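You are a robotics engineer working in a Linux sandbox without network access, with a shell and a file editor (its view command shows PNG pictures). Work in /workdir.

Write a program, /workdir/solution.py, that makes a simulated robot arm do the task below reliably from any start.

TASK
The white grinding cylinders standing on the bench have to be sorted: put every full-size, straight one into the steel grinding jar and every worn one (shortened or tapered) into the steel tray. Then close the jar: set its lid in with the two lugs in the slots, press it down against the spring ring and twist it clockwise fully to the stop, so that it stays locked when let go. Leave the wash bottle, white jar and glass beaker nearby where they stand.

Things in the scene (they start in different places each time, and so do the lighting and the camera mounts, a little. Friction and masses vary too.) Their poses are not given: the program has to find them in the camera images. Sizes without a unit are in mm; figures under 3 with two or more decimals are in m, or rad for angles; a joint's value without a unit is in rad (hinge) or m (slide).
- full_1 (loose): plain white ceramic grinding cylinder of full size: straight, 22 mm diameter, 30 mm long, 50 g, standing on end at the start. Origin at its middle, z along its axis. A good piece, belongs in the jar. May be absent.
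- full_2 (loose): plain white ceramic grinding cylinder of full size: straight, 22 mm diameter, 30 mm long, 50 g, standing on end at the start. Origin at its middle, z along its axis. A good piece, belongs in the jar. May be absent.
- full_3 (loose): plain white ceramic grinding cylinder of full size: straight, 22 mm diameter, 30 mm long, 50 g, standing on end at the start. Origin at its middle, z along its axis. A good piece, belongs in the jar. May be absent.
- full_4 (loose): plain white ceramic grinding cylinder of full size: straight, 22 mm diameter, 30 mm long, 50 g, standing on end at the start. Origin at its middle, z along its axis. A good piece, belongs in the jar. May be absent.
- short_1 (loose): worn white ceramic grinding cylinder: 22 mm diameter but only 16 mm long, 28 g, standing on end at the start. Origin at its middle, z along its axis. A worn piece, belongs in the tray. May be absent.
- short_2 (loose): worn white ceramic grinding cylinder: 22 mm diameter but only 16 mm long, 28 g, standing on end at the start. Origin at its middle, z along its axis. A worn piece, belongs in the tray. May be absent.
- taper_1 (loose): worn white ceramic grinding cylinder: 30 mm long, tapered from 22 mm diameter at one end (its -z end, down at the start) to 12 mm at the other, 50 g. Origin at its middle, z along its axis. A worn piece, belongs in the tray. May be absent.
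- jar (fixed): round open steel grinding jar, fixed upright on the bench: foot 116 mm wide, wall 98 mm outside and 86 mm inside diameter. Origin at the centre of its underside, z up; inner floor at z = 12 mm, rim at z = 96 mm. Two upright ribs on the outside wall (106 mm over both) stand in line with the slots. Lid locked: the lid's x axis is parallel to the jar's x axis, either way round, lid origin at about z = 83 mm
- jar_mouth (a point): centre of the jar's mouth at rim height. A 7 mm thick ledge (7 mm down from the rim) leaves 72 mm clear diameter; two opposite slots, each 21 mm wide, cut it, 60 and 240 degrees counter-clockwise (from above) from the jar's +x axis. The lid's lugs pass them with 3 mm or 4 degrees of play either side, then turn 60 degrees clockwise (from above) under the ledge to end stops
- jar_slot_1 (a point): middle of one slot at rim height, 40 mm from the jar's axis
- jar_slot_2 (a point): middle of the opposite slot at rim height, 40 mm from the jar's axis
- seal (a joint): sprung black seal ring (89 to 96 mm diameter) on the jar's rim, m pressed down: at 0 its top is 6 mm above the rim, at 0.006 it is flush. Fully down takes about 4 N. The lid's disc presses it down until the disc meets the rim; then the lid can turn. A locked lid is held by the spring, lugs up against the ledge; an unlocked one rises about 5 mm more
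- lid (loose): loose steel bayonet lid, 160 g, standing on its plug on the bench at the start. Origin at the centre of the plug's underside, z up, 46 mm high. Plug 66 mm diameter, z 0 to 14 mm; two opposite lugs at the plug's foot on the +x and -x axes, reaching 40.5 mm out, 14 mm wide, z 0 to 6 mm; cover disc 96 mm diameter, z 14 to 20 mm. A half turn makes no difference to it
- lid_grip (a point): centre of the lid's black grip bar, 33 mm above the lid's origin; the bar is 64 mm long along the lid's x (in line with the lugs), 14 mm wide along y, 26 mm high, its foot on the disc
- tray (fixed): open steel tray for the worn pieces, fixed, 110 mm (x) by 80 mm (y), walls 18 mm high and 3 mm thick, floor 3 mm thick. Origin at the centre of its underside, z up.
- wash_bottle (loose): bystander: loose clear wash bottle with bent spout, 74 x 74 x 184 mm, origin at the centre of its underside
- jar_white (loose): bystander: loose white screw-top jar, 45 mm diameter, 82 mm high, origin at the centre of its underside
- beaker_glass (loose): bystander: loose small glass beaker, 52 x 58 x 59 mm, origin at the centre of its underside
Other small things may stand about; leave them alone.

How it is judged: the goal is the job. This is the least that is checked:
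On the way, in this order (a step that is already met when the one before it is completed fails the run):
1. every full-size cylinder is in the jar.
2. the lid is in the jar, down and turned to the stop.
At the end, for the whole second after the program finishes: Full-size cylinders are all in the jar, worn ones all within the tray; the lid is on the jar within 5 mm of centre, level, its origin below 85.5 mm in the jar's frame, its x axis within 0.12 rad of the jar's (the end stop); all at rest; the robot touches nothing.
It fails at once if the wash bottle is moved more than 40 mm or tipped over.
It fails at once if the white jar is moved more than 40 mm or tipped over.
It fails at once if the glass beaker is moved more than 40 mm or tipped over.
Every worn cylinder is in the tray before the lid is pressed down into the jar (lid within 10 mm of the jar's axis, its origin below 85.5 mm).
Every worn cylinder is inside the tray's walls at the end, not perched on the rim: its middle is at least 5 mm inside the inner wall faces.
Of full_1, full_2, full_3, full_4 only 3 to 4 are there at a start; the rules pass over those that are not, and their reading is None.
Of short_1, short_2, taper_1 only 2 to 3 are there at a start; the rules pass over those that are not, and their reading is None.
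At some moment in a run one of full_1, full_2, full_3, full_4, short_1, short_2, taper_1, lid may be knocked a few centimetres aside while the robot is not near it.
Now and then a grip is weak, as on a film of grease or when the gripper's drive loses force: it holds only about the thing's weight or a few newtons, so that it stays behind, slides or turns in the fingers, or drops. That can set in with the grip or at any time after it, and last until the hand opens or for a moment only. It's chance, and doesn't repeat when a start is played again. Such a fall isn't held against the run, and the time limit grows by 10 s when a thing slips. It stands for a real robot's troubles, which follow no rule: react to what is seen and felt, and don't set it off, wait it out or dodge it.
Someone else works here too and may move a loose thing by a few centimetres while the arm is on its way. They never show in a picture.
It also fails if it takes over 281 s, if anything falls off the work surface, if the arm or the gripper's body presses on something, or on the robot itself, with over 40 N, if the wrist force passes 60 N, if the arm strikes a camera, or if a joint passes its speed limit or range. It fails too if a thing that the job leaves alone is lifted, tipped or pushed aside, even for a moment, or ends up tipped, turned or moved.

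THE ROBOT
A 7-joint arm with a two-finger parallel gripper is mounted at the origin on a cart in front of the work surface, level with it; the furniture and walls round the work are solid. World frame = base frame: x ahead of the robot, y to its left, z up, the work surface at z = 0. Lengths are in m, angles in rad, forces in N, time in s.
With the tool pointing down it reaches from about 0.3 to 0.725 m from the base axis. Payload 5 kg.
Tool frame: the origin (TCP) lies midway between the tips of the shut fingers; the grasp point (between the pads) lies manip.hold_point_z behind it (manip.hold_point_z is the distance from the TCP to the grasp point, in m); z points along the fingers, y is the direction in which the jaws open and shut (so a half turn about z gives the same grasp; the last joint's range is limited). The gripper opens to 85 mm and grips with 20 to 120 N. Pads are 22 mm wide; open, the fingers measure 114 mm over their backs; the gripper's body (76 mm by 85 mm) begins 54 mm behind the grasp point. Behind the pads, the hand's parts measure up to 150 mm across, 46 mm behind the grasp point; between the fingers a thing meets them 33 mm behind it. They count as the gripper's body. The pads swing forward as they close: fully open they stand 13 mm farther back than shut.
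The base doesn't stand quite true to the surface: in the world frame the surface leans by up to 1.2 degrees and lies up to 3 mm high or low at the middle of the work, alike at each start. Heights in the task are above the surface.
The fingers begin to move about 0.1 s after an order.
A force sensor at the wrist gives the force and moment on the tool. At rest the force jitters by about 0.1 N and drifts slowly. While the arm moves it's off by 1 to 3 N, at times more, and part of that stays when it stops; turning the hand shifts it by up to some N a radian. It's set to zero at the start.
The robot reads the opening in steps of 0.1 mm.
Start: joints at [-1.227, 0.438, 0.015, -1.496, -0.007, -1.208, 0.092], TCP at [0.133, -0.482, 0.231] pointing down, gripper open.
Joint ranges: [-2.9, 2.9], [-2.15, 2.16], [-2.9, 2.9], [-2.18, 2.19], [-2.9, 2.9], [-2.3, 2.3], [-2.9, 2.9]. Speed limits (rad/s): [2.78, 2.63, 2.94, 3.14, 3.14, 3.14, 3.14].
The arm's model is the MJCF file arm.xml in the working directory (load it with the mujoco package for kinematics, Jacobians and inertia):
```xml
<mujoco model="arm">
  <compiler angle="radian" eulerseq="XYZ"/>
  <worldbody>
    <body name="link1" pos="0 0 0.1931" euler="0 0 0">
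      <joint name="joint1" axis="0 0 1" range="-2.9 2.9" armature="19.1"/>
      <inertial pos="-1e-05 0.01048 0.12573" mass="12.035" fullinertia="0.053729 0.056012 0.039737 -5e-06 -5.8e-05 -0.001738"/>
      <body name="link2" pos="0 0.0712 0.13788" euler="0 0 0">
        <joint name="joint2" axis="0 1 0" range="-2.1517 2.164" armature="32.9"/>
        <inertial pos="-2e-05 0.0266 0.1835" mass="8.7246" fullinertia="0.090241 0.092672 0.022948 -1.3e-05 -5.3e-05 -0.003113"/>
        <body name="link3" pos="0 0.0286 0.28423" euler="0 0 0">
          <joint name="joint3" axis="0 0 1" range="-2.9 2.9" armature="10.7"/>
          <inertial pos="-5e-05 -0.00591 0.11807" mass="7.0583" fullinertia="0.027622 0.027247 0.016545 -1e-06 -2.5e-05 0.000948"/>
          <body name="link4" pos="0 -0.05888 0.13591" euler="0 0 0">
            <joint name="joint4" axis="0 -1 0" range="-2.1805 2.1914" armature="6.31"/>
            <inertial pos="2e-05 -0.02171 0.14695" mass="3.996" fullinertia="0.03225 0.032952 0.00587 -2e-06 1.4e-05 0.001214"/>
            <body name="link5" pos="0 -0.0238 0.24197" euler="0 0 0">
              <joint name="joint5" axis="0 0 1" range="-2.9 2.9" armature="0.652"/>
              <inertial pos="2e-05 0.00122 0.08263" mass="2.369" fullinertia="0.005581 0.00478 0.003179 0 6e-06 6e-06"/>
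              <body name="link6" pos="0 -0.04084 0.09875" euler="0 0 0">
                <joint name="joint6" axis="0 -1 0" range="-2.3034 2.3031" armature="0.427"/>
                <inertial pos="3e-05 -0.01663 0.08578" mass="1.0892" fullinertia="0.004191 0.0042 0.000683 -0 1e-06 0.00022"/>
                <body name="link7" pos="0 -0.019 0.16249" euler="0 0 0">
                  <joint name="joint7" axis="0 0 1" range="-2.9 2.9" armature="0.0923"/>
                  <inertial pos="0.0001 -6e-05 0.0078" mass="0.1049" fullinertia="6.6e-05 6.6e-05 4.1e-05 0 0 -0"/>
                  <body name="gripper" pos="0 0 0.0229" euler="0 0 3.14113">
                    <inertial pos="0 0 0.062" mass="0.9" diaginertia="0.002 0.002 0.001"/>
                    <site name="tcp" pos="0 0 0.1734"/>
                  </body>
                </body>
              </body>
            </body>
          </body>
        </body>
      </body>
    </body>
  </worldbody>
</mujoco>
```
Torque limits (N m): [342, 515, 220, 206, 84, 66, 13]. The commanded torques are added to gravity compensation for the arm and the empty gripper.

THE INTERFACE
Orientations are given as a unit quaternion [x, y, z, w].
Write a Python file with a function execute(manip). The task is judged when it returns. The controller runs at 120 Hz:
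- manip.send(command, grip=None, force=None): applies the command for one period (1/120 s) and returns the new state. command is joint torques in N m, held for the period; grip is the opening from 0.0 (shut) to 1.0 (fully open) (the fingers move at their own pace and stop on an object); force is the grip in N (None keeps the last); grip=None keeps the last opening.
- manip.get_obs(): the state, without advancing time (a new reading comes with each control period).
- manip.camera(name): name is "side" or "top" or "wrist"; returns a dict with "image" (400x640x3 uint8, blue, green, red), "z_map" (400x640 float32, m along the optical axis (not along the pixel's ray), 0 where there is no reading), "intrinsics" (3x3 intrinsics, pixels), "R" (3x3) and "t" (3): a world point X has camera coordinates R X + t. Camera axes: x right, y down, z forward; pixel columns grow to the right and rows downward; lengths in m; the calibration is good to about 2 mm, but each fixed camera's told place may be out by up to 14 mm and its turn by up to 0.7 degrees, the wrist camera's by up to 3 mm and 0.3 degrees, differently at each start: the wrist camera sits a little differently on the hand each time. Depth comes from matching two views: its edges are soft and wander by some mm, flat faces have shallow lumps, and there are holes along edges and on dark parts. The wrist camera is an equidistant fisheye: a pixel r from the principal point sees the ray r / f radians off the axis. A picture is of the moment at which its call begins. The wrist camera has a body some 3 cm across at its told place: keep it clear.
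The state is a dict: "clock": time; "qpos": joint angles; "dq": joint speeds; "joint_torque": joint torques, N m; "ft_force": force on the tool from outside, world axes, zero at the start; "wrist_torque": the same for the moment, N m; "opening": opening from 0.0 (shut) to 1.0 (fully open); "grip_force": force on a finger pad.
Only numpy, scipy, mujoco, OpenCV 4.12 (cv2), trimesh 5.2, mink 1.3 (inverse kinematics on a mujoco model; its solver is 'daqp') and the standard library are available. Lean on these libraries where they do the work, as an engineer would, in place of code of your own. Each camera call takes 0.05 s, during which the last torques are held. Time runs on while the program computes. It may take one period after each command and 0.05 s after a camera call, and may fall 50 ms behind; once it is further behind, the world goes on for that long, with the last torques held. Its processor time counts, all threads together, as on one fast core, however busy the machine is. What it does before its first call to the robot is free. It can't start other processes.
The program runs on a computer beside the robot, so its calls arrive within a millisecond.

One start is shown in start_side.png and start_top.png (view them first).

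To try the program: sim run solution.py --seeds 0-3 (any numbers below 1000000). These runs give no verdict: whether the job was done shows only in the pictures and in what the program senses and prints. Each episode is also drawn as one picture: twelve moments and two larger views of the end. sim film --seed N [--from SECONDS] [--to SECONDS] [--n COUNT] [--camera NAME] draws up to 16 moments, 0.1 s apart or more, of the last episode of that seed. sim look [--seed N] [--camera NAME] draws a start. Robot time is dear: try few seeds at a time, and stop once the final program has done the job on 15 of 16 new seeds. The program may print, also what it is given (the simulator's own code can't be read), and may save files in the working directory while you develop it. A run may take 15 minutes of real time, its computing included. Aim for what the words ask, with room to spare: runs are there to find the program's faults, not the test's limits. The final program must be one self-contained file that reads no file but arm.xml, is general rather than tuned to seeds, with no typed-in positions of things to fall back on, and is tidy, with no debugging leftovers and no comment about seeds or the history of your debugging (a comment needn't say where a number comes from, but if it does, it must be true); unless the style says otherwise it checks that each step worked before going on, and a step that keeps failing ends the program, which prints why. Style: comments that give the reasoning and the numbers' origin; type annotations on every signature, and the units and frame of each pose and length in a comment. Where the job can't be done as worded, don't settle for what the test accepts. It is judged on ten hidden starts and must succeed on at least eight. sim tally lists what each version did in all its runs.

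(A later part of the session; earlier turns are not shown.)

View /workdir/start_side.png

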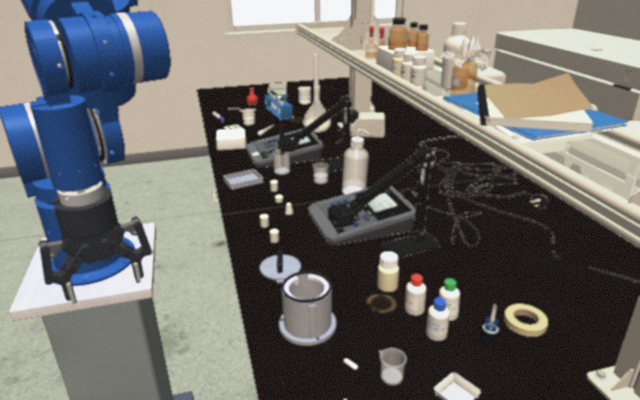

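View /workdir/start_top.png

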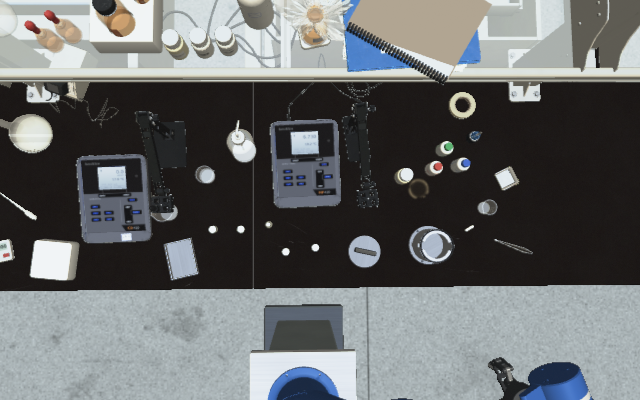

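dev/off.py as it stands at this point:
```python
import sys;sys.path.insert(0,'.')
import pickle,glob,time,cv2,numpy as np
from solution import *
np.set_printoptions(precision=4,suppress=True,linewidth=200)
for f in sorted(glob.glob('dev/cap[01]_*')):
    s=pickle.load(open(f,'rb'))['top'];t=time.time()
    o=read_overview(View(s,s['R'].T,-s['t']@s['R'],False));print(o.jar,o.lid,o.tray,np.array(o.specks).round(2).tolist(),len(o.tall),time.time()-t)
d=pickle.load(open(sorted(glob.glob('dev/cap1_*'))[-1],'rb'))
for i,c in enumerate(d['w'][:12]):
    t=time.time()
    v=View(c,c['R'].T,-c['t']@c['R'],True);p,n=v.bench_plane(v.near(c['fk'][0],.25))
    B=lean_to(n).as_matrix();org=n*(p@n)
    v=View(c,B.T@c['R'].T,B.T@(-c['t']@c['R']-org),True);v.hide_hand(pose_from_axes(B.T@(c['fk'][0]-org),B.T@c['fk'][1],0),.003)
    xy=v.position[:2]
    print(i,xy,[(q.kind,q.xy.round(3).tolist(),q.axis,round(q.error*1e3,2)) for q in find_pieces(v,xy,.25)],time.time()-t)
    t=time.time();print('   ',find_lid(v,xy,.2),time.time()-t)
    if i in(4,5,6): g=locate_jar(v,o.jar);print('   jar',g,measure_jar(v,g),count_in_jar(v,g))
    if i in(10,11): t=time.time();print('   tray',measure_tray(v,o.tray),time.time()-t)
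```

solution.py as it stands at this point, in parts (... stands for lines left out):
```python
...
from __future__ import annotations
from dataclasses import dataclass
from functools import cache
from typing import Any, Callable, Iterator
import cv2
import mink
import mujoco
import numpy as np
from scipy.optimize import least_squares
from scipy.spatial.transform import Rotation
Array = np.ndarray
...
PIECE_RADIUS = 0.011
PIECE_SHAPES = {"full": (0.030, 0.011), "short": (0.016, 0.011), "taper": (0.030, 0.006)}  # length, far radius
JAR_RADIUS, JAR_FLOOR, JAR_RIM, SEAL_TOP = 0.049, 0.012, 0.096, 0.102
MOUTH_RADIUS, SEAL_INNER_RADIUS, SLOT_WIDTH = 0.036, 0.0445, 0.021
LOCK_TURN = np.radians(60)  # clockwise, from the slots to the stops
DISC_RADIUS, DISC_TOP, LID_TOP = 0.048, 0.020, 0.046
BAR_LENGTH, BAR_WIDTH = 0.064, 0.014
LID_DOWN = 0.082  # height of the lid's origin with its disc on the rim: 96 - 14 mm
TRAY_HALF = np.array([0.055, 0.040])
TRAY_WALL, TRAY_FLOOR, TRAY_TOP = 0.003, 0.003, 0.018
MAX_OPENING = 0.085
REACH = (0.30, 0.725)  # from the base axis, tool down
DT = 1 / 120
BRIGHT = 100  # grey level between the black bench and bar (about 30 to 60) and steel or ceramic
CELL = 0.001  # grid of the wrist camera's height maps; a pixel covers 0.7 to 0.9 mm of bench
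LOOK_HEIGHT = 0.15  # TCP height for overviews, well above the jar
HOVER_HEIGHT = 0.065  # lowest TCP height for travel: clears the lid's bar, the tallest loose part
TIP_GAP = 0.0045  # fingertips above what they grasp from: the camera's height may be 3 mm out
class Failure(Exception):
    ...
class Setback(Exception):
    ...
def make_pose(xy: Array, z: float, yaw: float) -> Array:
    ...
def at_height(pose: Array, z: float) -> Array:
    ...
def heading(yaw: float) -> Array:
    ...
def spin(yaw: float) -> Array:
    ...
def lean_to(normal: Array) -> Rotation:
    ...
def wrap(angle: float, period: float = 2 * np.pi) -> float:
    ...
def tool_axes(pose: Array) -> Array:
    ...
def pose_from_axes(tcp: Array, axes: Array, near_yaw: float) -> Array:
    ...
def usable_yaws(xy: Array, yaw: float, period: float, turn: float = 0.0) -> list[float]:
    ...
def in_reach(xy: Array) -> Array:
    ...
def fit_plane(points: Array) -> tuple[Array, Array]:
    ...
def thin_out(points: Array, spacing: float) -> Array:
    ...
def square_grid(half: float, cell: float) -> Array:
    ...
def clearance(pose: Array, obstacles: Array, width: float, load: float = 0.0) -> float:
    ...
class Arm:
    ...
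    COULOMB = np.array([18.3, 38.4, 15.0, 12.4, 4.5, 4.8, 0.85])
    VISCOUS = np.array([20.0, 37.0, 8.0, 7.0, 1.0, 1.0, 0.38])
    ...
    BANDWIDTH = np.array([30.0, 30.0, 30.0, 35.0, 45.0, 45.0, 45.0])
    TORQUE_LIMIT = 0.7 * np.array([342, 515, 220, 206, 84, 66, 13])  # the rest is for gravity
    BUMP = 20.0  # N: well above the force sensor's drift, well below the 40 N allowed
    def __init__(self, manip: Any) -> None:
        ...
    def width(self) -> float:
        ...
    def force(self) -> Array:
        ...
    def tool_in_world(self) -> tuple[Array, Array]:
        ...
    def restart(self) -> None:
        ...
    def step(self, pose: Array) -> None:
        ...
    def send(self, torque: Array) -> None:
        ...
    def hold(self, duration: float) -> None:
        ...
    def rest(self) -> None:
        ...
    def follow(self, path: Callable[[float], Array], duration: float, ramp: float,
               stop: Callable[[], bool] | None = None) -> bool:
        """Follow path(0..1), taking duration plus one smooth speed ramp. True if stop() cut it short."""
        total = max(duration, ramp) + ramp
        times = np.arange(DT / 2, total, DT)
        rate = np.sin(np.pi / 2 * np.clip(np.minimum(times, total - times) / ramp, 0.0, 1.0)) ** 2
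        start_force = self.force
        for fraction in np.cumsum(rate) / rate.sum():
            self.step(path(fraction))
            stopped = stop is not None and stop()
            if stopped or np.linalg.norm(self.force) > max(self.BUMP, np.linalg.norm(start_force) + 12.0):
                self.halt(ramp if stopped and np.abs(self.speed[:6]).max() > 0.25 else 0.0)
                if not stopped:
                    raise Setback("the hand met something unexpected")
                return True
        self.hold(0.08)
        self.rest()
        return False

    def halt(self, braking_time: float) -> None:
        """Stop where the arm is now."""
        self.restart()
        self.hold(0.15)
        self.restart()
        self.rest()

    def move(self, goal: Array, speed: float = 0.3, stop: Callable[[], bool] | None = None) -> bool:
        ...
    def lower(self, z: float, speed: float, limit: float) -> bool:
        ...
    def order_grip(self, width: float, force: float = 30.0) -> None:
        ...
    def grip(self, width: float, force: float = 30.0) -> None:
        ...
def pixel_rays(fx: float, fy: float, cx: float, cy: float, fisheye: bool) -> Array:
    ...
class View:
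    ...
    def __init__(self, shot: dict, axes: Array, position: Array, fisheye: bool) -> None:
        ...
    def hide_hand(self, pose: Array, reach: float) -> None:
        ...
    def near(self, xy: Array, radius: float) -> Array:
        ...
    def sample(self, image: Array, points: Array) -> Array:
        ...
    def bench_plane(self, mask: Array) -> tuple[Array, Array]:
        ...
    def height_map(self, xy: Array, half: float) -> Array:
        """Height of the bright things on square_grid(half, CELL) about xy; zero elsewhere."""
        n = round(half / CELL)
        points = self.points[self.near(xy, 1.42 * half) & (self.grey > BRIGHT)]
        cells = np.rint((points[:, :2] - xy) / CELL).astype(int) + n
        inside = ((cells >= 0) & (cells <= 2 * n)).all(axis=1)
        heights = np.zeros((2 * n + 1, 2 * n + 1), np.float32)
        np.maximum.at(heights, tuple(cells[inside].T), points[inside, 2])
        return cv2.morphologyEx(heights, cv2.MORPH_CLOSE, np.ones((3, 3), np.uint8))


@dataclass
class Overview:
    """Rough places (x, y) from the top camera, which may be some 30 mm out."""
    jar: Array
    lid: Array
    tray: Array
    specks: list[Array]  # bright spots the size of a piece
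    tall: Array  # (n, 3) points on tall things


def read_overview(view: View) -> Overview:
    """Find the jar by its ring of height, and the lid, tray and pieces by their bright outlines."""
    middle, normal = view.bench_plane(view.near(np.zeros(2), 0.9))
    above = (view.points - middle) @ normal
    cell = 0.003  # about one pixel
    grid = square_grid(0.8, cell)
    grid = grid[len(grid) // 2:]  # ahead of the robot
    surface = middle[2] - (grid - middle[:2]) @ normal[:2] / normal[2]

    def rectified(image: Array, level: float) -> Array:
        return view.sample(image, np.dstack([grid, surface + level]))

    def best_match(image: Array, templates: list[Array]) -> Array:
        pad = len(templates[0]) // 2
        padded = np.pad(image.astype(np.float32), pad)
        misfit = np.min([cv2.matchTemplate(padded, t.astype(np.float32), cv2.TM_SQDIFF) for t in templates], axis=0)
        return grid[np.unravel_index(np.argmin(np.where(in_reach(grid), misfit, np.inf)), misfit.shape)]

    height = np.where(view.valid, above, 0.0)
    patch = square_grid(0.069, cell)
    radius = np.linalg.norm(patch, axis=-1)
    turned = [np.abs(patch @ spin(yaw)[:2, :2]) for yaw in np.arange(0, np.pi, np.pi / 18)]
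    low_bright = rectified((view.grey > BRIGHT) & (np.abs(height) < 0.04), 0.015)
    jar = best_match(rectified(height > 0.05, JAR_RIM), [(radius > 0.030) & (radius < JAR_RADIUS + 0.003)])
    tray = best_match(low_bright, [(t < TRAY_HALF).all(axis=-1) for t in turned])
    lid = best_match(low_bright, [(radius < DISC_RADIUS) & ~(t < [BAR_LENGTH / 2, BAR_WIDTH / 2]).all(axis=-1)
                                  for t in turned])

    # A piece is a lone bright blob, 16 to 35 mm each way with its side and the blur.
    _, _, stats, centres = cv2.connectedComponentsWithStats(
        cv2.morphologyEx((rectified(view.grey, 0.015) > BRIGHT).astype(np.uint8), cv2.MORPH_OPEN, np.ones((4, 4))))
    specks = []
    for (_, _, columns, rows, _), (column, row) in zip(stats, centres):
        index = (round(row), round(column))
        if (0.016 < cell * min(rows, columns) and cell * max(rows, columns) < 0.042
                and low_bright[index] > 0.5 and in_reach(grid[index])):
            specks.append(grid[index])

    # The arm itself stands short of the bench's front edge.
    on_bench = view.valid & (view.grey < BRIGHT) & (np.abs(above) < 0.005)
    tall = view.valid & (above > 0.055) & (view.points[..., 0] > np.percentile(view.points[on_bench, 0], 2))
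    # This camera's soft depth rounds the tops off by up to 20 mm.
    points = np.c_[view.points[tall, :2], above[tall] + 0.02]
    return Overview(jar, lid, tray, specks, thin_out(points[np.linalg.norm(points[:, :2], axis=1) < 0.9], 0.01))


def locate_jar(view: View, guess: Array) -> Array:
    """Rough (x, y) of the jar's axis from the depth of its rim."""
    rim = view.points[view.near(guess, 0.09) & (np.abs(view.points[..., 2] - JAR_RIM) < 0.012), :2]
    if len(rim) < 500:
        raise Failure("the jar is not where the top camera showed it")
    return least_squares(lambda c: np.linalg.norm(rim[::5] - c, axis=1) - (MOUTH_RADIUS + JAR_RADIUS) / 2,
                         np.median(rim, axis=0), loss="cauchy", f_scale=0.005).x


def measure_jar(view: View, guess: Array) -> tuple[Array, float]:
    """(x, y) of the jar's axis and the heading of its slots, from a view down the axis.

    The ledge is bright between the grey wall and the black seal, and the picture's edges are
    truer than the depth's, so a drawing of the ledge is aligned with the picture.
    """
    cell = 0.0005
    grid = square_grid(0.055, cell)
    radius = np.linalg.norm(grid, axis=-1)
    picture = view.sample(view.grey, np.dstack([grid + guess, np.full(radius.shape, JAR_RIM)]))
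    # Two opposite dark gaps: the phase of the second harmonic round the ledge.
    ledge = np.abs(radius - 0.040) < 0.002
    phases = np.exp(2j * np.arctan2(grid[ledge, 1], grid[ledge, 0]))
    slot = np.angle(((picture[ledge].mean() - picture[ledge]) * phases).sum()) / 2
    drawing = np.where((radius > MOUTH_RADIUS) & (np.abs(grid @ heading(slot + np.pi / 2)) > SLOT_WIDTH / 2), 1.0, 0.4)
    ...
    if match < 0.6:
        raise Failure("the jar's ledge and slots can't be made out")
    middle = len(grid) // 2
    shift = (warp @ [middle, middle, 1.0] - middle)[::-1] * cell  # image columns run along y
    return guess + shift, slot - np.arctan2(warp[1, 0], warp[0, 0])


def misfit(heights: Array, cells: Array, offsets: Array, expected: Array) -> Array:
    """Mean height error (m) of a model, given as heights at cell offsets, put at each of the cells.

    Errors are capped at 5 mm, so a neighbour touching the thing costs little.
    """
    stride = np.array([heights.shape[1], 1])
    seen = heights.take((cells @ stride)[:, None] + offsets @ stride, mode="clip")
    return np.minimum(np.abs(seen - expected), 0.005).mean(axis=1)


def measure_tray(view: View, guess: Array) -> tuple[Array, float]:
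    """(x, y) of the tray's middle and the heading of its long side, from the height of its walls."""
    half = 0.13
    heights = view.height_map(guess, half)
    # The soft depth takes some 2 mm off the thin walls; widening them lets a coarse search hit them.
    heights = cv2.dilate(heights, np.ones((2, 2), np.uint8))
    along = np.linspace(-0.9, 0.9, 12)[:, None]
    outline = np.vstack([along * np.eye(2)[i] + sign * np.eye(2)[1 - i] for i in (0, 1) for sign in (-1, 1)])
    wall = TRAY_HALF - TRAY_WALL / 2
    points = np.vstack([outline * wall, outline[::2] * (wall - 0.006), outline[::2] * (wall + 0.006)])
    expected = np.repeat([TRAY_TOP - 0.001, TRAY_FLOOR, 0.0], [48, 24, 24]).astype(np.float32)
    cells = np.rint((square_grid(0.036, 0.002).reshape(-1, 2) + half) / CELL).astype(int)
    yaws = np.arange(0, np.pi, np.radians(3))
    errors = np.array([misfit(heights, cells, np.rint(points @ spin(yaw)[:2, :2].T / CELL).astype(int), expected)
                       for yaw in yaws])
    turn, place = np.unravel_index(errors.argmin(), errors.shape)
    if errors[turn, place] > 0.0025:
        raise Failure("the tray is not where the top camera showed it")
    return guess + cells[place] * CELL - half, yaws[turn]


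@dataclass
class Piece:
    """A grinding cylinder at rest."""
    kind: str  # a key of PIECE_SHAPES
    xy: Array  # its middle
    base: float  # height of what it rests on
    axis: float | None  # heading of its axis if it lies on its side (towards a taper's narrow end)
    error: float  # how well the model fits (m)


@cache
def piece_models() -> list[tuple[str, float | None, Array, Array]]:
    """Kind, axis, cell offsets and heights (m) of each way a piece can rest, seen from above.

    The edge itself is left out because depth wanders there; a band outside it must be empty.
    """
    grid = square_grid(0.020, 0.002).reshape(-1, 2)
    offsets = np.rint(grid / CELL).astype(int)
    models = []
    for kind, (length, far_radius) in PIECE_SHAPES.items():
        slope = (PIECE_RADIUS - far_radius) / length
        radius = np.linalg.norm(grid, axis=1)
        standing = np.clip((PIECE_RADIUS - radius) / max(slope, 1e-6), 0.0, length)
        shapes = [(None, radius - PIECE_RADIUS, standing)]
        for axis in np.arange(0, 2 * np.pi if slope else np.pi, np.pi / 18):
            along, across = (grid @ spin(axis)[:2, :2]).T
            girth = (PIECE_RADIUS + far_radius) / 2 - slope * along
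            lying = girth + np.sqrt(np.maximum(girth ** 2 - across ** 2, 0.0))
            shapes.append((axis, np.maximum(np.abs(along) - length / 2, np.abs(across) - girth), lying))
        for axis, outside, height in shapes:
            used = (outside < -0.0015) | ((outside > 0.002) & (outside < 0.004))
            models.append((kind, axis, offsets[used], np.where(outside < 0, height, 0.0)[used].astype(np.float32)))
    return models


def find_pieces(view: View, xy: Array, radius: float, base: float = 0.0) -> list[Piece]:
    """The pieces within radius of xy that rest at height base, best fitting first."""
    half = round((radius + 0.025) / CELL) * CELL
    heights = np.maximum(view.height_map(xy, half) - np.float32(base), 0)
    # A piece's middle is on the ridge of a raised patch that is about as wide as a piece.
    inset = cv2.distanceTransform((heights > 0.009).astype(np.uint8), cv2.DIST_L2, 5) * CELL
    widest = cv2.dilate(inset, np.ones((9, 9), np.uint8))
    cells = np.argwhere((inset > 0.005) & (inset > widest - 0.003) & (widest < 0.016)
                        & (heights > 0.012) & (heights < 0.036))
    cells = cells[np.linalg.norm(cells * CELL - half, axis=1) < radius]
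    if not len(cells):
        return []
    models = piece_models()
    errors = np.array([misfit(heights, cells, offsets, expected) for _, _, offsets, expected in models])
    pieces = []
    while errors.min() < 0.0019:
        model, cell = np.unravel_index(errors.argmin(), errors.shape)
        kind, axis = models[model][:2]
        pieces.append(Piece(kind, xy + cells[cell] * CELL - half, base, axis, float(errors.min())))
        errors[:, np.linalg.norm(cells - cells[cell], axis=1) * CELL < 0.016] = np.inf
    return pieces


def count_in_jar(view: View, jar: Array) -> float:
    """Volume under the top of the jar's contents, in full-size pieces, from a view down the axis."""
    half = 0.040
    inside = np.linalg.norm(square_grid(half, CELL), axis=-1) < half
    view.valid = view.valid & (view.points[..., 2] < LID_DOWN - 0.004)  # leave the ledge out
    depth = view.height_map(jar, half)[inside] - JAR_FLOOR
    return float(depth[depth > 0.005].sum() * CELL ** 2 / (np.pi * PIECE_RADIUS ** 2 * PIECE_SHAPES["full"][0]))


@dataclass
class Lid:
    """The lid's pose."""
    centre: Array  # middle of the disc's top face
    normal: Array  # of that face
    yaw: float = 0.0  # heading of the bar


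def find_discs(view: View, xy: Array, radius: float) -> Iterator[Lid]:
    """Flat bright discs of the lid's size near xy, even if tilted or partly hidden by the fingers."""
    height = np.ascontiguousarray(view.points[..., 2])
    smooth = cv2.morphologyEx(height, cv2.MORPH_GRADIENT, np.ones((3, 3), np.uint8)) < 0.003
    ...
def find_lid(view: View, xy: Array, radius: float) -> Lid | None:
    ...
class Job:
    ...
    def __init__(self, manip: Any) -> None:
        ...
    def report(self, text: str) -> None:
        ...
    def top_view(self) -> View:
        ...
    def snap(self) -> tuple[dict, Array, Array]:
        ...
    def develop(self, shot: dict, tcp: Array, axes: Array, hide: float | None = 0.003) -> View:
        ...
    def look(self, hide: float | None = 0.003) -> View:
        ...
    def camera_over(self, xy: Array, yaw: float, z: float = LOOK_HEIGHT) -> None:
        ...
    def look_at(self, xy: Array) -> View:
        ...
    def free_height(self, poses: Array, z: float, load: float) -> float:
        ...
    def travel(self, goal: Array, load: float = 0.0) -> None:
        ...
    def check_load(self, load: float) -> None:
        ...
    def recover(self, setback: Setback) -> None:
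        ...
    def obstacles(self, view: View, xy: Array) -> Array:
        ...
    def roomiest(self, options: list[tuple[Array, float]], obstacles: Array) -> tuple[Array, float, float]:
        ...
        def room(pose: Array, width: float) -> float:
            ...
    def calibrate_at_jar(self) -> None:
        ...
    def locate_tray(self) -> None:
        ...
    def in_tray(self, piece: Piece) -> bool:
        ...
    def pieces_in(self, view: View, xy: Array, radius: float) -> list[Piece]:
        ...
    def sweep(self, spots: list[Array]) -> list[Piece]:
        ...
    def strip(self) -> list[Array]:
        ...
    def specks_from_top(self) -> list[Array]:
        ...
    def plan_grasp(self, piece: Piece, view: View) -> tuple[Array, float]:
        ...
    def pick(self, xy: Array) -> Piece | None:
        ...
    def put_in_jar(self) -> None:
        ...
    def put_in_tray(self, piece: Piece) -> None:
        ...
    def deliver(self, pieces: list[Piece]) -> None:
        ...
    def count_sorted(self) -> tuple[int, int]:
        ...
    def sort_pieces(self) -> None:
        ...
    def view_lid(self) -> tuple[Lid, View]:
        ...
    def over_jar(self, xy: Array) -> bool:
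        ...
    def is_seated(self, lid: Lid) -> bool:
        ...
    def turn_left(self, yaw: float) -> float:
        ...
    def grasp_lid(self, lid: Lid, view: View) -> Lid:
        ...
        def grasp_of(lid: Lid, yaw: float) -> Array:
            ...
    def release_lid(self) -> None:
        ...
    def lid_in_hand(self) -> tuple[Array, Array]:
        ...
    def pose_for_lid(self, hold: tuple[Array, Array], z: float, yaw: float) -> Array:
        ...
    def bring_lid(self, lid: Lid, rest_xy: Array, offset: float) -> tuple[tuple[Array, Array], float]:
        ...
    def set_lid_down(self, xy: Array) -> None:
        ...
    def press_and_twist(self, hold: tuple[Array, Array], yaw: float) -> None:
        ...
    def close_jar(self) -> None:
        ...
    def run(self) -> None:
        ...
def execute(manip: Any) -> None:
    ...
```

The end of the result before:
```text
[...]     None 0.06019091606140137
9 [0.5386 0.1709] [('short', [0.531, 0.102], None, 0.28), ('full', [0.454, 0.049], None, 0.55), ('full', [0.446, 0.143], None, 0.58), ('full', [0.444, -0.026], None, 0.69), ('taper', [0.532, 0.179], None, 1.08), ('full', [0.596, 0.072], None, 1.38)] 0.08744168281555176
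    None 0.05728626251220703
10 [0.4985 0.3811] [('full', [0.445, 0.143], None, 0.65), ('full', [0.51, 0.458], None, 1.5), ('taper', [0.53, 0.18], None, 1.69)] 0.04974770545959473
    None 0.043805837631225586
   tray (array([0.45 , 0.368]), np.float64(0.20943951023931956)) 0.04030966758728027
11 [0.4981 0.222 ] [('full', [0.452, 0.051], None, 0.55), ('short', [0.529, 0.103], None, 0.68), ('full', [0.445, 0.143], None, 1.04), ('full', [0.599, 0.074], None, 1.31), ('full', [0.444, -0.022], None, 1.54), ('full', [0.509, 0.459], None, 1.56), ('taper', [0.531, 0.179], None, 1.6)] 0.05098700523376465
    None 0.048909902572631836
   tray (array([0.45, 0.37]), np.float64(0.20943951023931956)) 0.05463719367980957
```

```bash
cd /workdir; cat > dev/ed1.py <<'E'
import re
s=open('solution.py').read()
def rep(a,b):
    global s
    assert s.count(a)==1,(s.count(a),a)
    s=s.replace(a,b)
def between(a,b,new):
    global s
    i=s.index(a);j=s.index(b,i);s=s[:i]+new+s[j:]
rep('''self.halt(ramp if stopped and np.abs(self.speed[:6]).max() > 0.25 else 0.0)''','self.halt()')
rep('def halt(self, braking_time: float)','def halt(self)')
rep('''"""Height of the bright things on square_grid(half, CELL) about xy; zero elsewhere."""
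        n = round(half / CELL)
        points = self.points[self.near(xy, 1.42 * half) & (self.grey > BRIGHT)]
''','''"""Heights on square_grid(half, CELL) about xy; zero where nothing is seen."""
        n = round(half / CELL)
        # Depth bleeds over the edges of bright things onto the dark pixels next to them.
        bright = self.grey > BRIGHT
        fringe = (cv2.dilate(bright.astype(np.uint8), np.ones((5, 5), np.uint8)) > 0) & ~bright
        points = self.points[self.near(xy, 1.42 * half) & ~(fringe & (self.grey < 0.7 * BRIGHT))]
''')
between('def misfit(','def measure_tray','''def misfit(heights: Array, cells: Array, offsets: Array, low: Array, high: Array) -> Array:
    """Mean height error (m) of a model put at each of the cells; it allows low to high at each cell offset.

    Errors are capped at 5 mm, so a neighbour touching the thing costs little.
    """
    stride = np.array([heights.shape[1], 1])
    seen = heights.take((cells @ stride)[:, None] + offsets @ stride, mode="clip")
    return np.clip(np.maximum(low - seen, seen - high), 0.0, 0.005).mean(axis=1)


''')
rep('''np.rint(points @ spin(yaw)[:2, :2].T / CELL).astype(int), expected)
                       for yaw''','''np.rint(points @ spin(yaw)[:2, :2].T / CELL).astype(int),
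                              expected, expected) for yaw''')
between('@cache\ndef piece_models','@dataclass\nclass Lid','''@dataclass
class PieceModel:
    """One way a piece can rest, as seen from above: arguments for misfit()."""
    kind: str
    axis: float | None
    body: tuple[Array, Array, Array]  # the piece itself
    margin: tuple[Array, Array, Array]  # a band round it, which should be empty


@cache
def piece_models() -> list[PieceModel]:
    """Each kind standing, and lying at every 10 degrees."""
    grid = square_grid(0.022, CELL)
    offsets = np.rint(grid / CELL).astype(int)
    sparse = (offsets % 2 == 0).all(axis=-1)
    wander = np.ones((3, 3), np.uint8)  # edges in the depth map are a cell or so out
    models = []
    for kind, (length, far_radius) in PIECE_SHAPES.items():
        slope = (PIECE_RADIUS - far_radius) / length
        radius = np.linalg.norm(grid, axis=-1)
        shapes = [(None, radius - PIECE_RADIUS, np.minimum((PIECE_RADIUS - radius) / max(slope, 1e-6), length))]
        for axis in np.arange(0, 2 * np.pi if slope else np.pi, np.pi / 18):
            along, across = np.moveaxis(grid @ spin(axis)[:2, :2], -1, 0)
            girth = (PIECE_RADIUS + far_radius) / 2 - slope * along
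            shapes.append((axis, np.maximum(np.abs(along) - length / 2, np.abs(across) - girth),
                           girth + np.sqrt(np.maximum(girth ** 2 - across ** 2, 0.0))))
        for axis, outside, top in shapes:
            height = np.where(outside < 0, top, 0.0).astype(np.float32)
            low, high = cv2.erode(height, wander), cv2.dilate(height, wander)
            body, margin = sparse & (outside < -0.001), sparse & (outside > 0.002) & (outside < 0.005)
            models.append(PieceModel(kind, axis, (offsets[body], low[body], high[body]),
                                     (offsets[margin], low[margin] - 0.002, high[margin] + 0.002)))
    return models


def find_pieces(view: View, xy: Array, radius: float, base: float = 0.0) -> list[Piece]:
    """The pieces within radius of xy that rest at height base, best fitting first."""
    half = round((radius + 0.025) / CELL) * CELL
    heights = np.maximum(view.height_map(xy, half) - np.float32(base), 0)
    # A piece's middle is white, and on the ridge of a raised patch about as wide as a piece.
    inset = cv2.distanceTransform((heights > 0.009).astype(np.uint8), cv2.DIST_L2, 5) * CELL
    widest = cv2.dilate(inset, np.ones((9, 9), np.uint8))
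    cells = np.argwhere((inset > 0.005) & (inset > widest - 0.003) & (widest < 0.016)
                        & (heights > 0.012) & (heights < 0.036))
    cells = cells[np.linalg.norm(cells * CELL - half, axis=1) < radius]
    if not len(cells):
        return []
    tops = np.c_[xy + cells * CELL - half, heights[tuple(cells.T)] + base]
    white = view.sample(view.grey, tops[None])[0] > 1.5 * BRIGHT
    models = piece_models()
    body = np.array([misfit(heights, cells, *model.body) for model in models])
    margin = np.array([misfit(heights, cells, *model.margin) for model in models])
    # Neighbours may fill up to 40 % of the margin.
    errors = np.where(white & (body < 0.0018) & (margin < 0.002), body + margin / 2, np.inf)
    pieces = []
    while np.isfinite(errors.min()):
        index, cell = np.unravel_index(errors.argmin(), errors.shape)
        pieces.append(Piece(models[index].kind, tops[cell, :2], base, models[index].axis, float(errors.min())))
        errors[:, np.linalg.norm(cells - cells[cell], axis=1) * CELL < 0.016] = np.inf
    return pieces


def count_in_jar(view: View, jar: Array) -> float:
    """Volume under the top of the jar's contents, in full-size pieces, from a view down the axis."""
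    # Only rays that pass well inside the ledge count: depth bleeds over its edge.
    rays = view.points - view.position
    at_rim = view.position[:2] + rays[..., :2] * (JAR_RIM - view.position[2]) / np.minimum(rays[..., 2:], -1e-3)
    view.valid &= np.linalg.norm(at_rim - jar, axis=-1) < MOUTH_RADIUS - 0.003
    half = 0.041  # just short of the wall
    depth = view.height_map(jar, half)[np.linalg.norm(square_grid(half, CELL), axis=-1) < half] - JAR_FLOOR
    return float(depth[depth > 0.005].sum() * CELL ** 2 / (np.pi * PIECE_RADIUS ** 2 * PIECE_SHAPES["full"][0]))


''')
rep("and low_bright[index] > 0.5 and in_reach(grid[index])):","and low_bright[index] > 0.5 and in_reach(grid[index]) and np.linalg.norm(grid[index] - jar) > 0.06):")
open('solution.py','w').write(s)
E
python dev/ed1.py; python dev/off.py | grep -v -e Lid -e None.0
cat > dev/rec.py <<'E'
import sys,pickle,time,traceback,numpy as np,types
src=open('/workdir/solution.py').read()
S=types.ModuleType('sol');sys.modules['sol']=S;exec(compile(src,'solution.py','exec'),S.__dict__)
class P:
    def __init__(s,m): s.m=m;s.log=[];s.job=None;s.hook=None
    def get_obs(s): return s.m.get_obs()
    def camera(s,n): return s.m.camera(n)
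    def send(s,t,g=None,f=None):
        if s.hook: g,f=s.hook(s,g,f)
        o=s.m.send(t,g,f)
        if s.job: s.log.append(np.r_[o['clock'],s.job.arm.pose,o['qpos'],s.job.arm.reference.q,o['ft_force'],o['wrist_torque'],o['opening']*85,o['grip_force'],t])
        return o
def execute(manip,hook=None):
    p=P(manip);p.hook=hook;views=[]
    j=S.Job(p);p.job=j;dev=j.develop
    def develop(shot,tcp,axes,hide=.003):
        v=dev(shot,tcp,axes,hide);views.append(dict(t=j.arm.state['clock'],shot=shot,axes=v.axes,pos=v.position,pose=j.arm.pose,hide=hide));return v
    j.develop=develop
    try: j.run()
    except Exception: print(traceback.format_exc())
    name='/workdir/dev/rec_%d_%d.pkl'%(j.jar[0]*1e3,-j.jar[1]*1e3)
    print(name,'mount',j.mount_shift.round(4),'bench',j.arm.bench_axes[:,2].round(4),j.arm.bench_origin.round(4),'topshift',j.top_shift.round(3))
    pickle.dump(dict(log=np.array(p.log),views=views,jar=j.jar,tray=j.tray,tray_yaw=j.tray_yaw,slot=j.slot_yaw,tall=j.tall),open(name,'wb'))
E
```

```text
[ 0.465 -0.354] [ 0.429 -0.165] [0.402 0.384] [[0.45, 0.07], [0.44, 0.16], [0.45, -0.02], [0.45, 0.25], [0.52, 0.28], [0.53, 0.2], [0.53, 0.12]] 1691 0.590489387512207
[ 0.45  -0.195] [ 0.495 -0.363] [0.462 0.372] [[0.46, -0.02], [0.46, 0.15], [0.46, 0.06], [0.54, 0.11], [0.55, 0.18]] 1430 0.4791860580444336
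[ 0.45  -0.195] [ 0.495 -0.363] [0.462 0.372] [[0.46, -0.02], [0.46, 0.15], [0.46, 0.06], [0.54, 0.11], [0.55, 0.18]] 1430 0.4248495101928711
0 [ 0.5185 -0.3082] [] 0.18755769729614258
1 [ 0.4594 -0.4064] [] 0.04755997657775879
2 [ 0.3651 -0.3582] [] 0.07276439666748047
3 [ 0.4208 -0.2493] [('short', [0.479, -0.403], np.float64(1.2217304763960306), 2.35)] 0.042116403579711914
4 [ 0.4007 -0.0596] [('full', [0.447, -0.028], None, 1.27)] 0.04754900932312012
   jar [ 0.4422 -0.198 ] (array([ 0.4438, -0.2029]), np.float64(-1.965318847187787)) 0.38972780108451843
5 [ 0.4985 -0.1188] [('full', [0.452, 0.049], None, 1.15), ('short', [0.53, 0.103], None, 1.27), ('full', [0.443, -0.028], None, 1.31)] 0.10004878044128418
   jar [ 0.4407 -0.1974] (array([ 0.439 , -0.1998]), np.float64(1.2046060270099395)) 0.09440295398235321
6 [ 0.4392 -0.2165] [('full', [0.445, -0.023], None, 1.0)] 0.07362127304077148
   jar [ 0.4415 -0.1956] (array([ 0.4413, -0.1955]), np.float64(1.1796102118815157)) 0.01479763351380825
7 [ 0.4793 -0.0266] [('full', [0.444, -0.023], None, 0.77), ('full', [0.446, 0.146], None, 0.92), ('full', [0.456, 0.053], None, 1.04)] 0.0958867073059082
8 [0.4795 0.0734] [('short', [0.532, 0.106], None, 0.52), ('taper', [0.533, 0.183], None, 0.62), ('full', [0.454, 0.053], None, 0.66), ('full', [0.446, 0.145], None, 1.13)] 0.07104158401489258
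9 [0.5386 0.1709] [('taper', [0.532, 0.18], None, 0.08), ('short', [0.531, 0.102], None, 0.48), ('full', [0.445, 0.143], None, 0.82), ('full', [0.454, 0.05], None, 0.88), ('full', [0.444, -0.026], None, 0.96)] 0.09003901481628418
10 [0.4985 0.3811] [('taper', [0.531, 0.18], None, 0.61), ('full', [0.445, 0.144], None, 1.01)] 0.0666346549987793
   tray (array([0.45 , 0.368]), np.float64(0.20943951023931956)) 0.06110787391662598
11 [0.4981 0.222 ] [('taper', [0.531, 0.18], None, 0.59), ('full', [0.452, 0.051], None, 0.82), ('short', [0.529, 0.103], None, 0.93), ('full', [0.445, 0.143], None, 1.55), ('taper', [0.445, -0.022], None, 1.71)] 0.0826261043548584
   tray (array([0.45, 0.37]), np.float64(0.20943951023931956)) 0.05776333808898926
```

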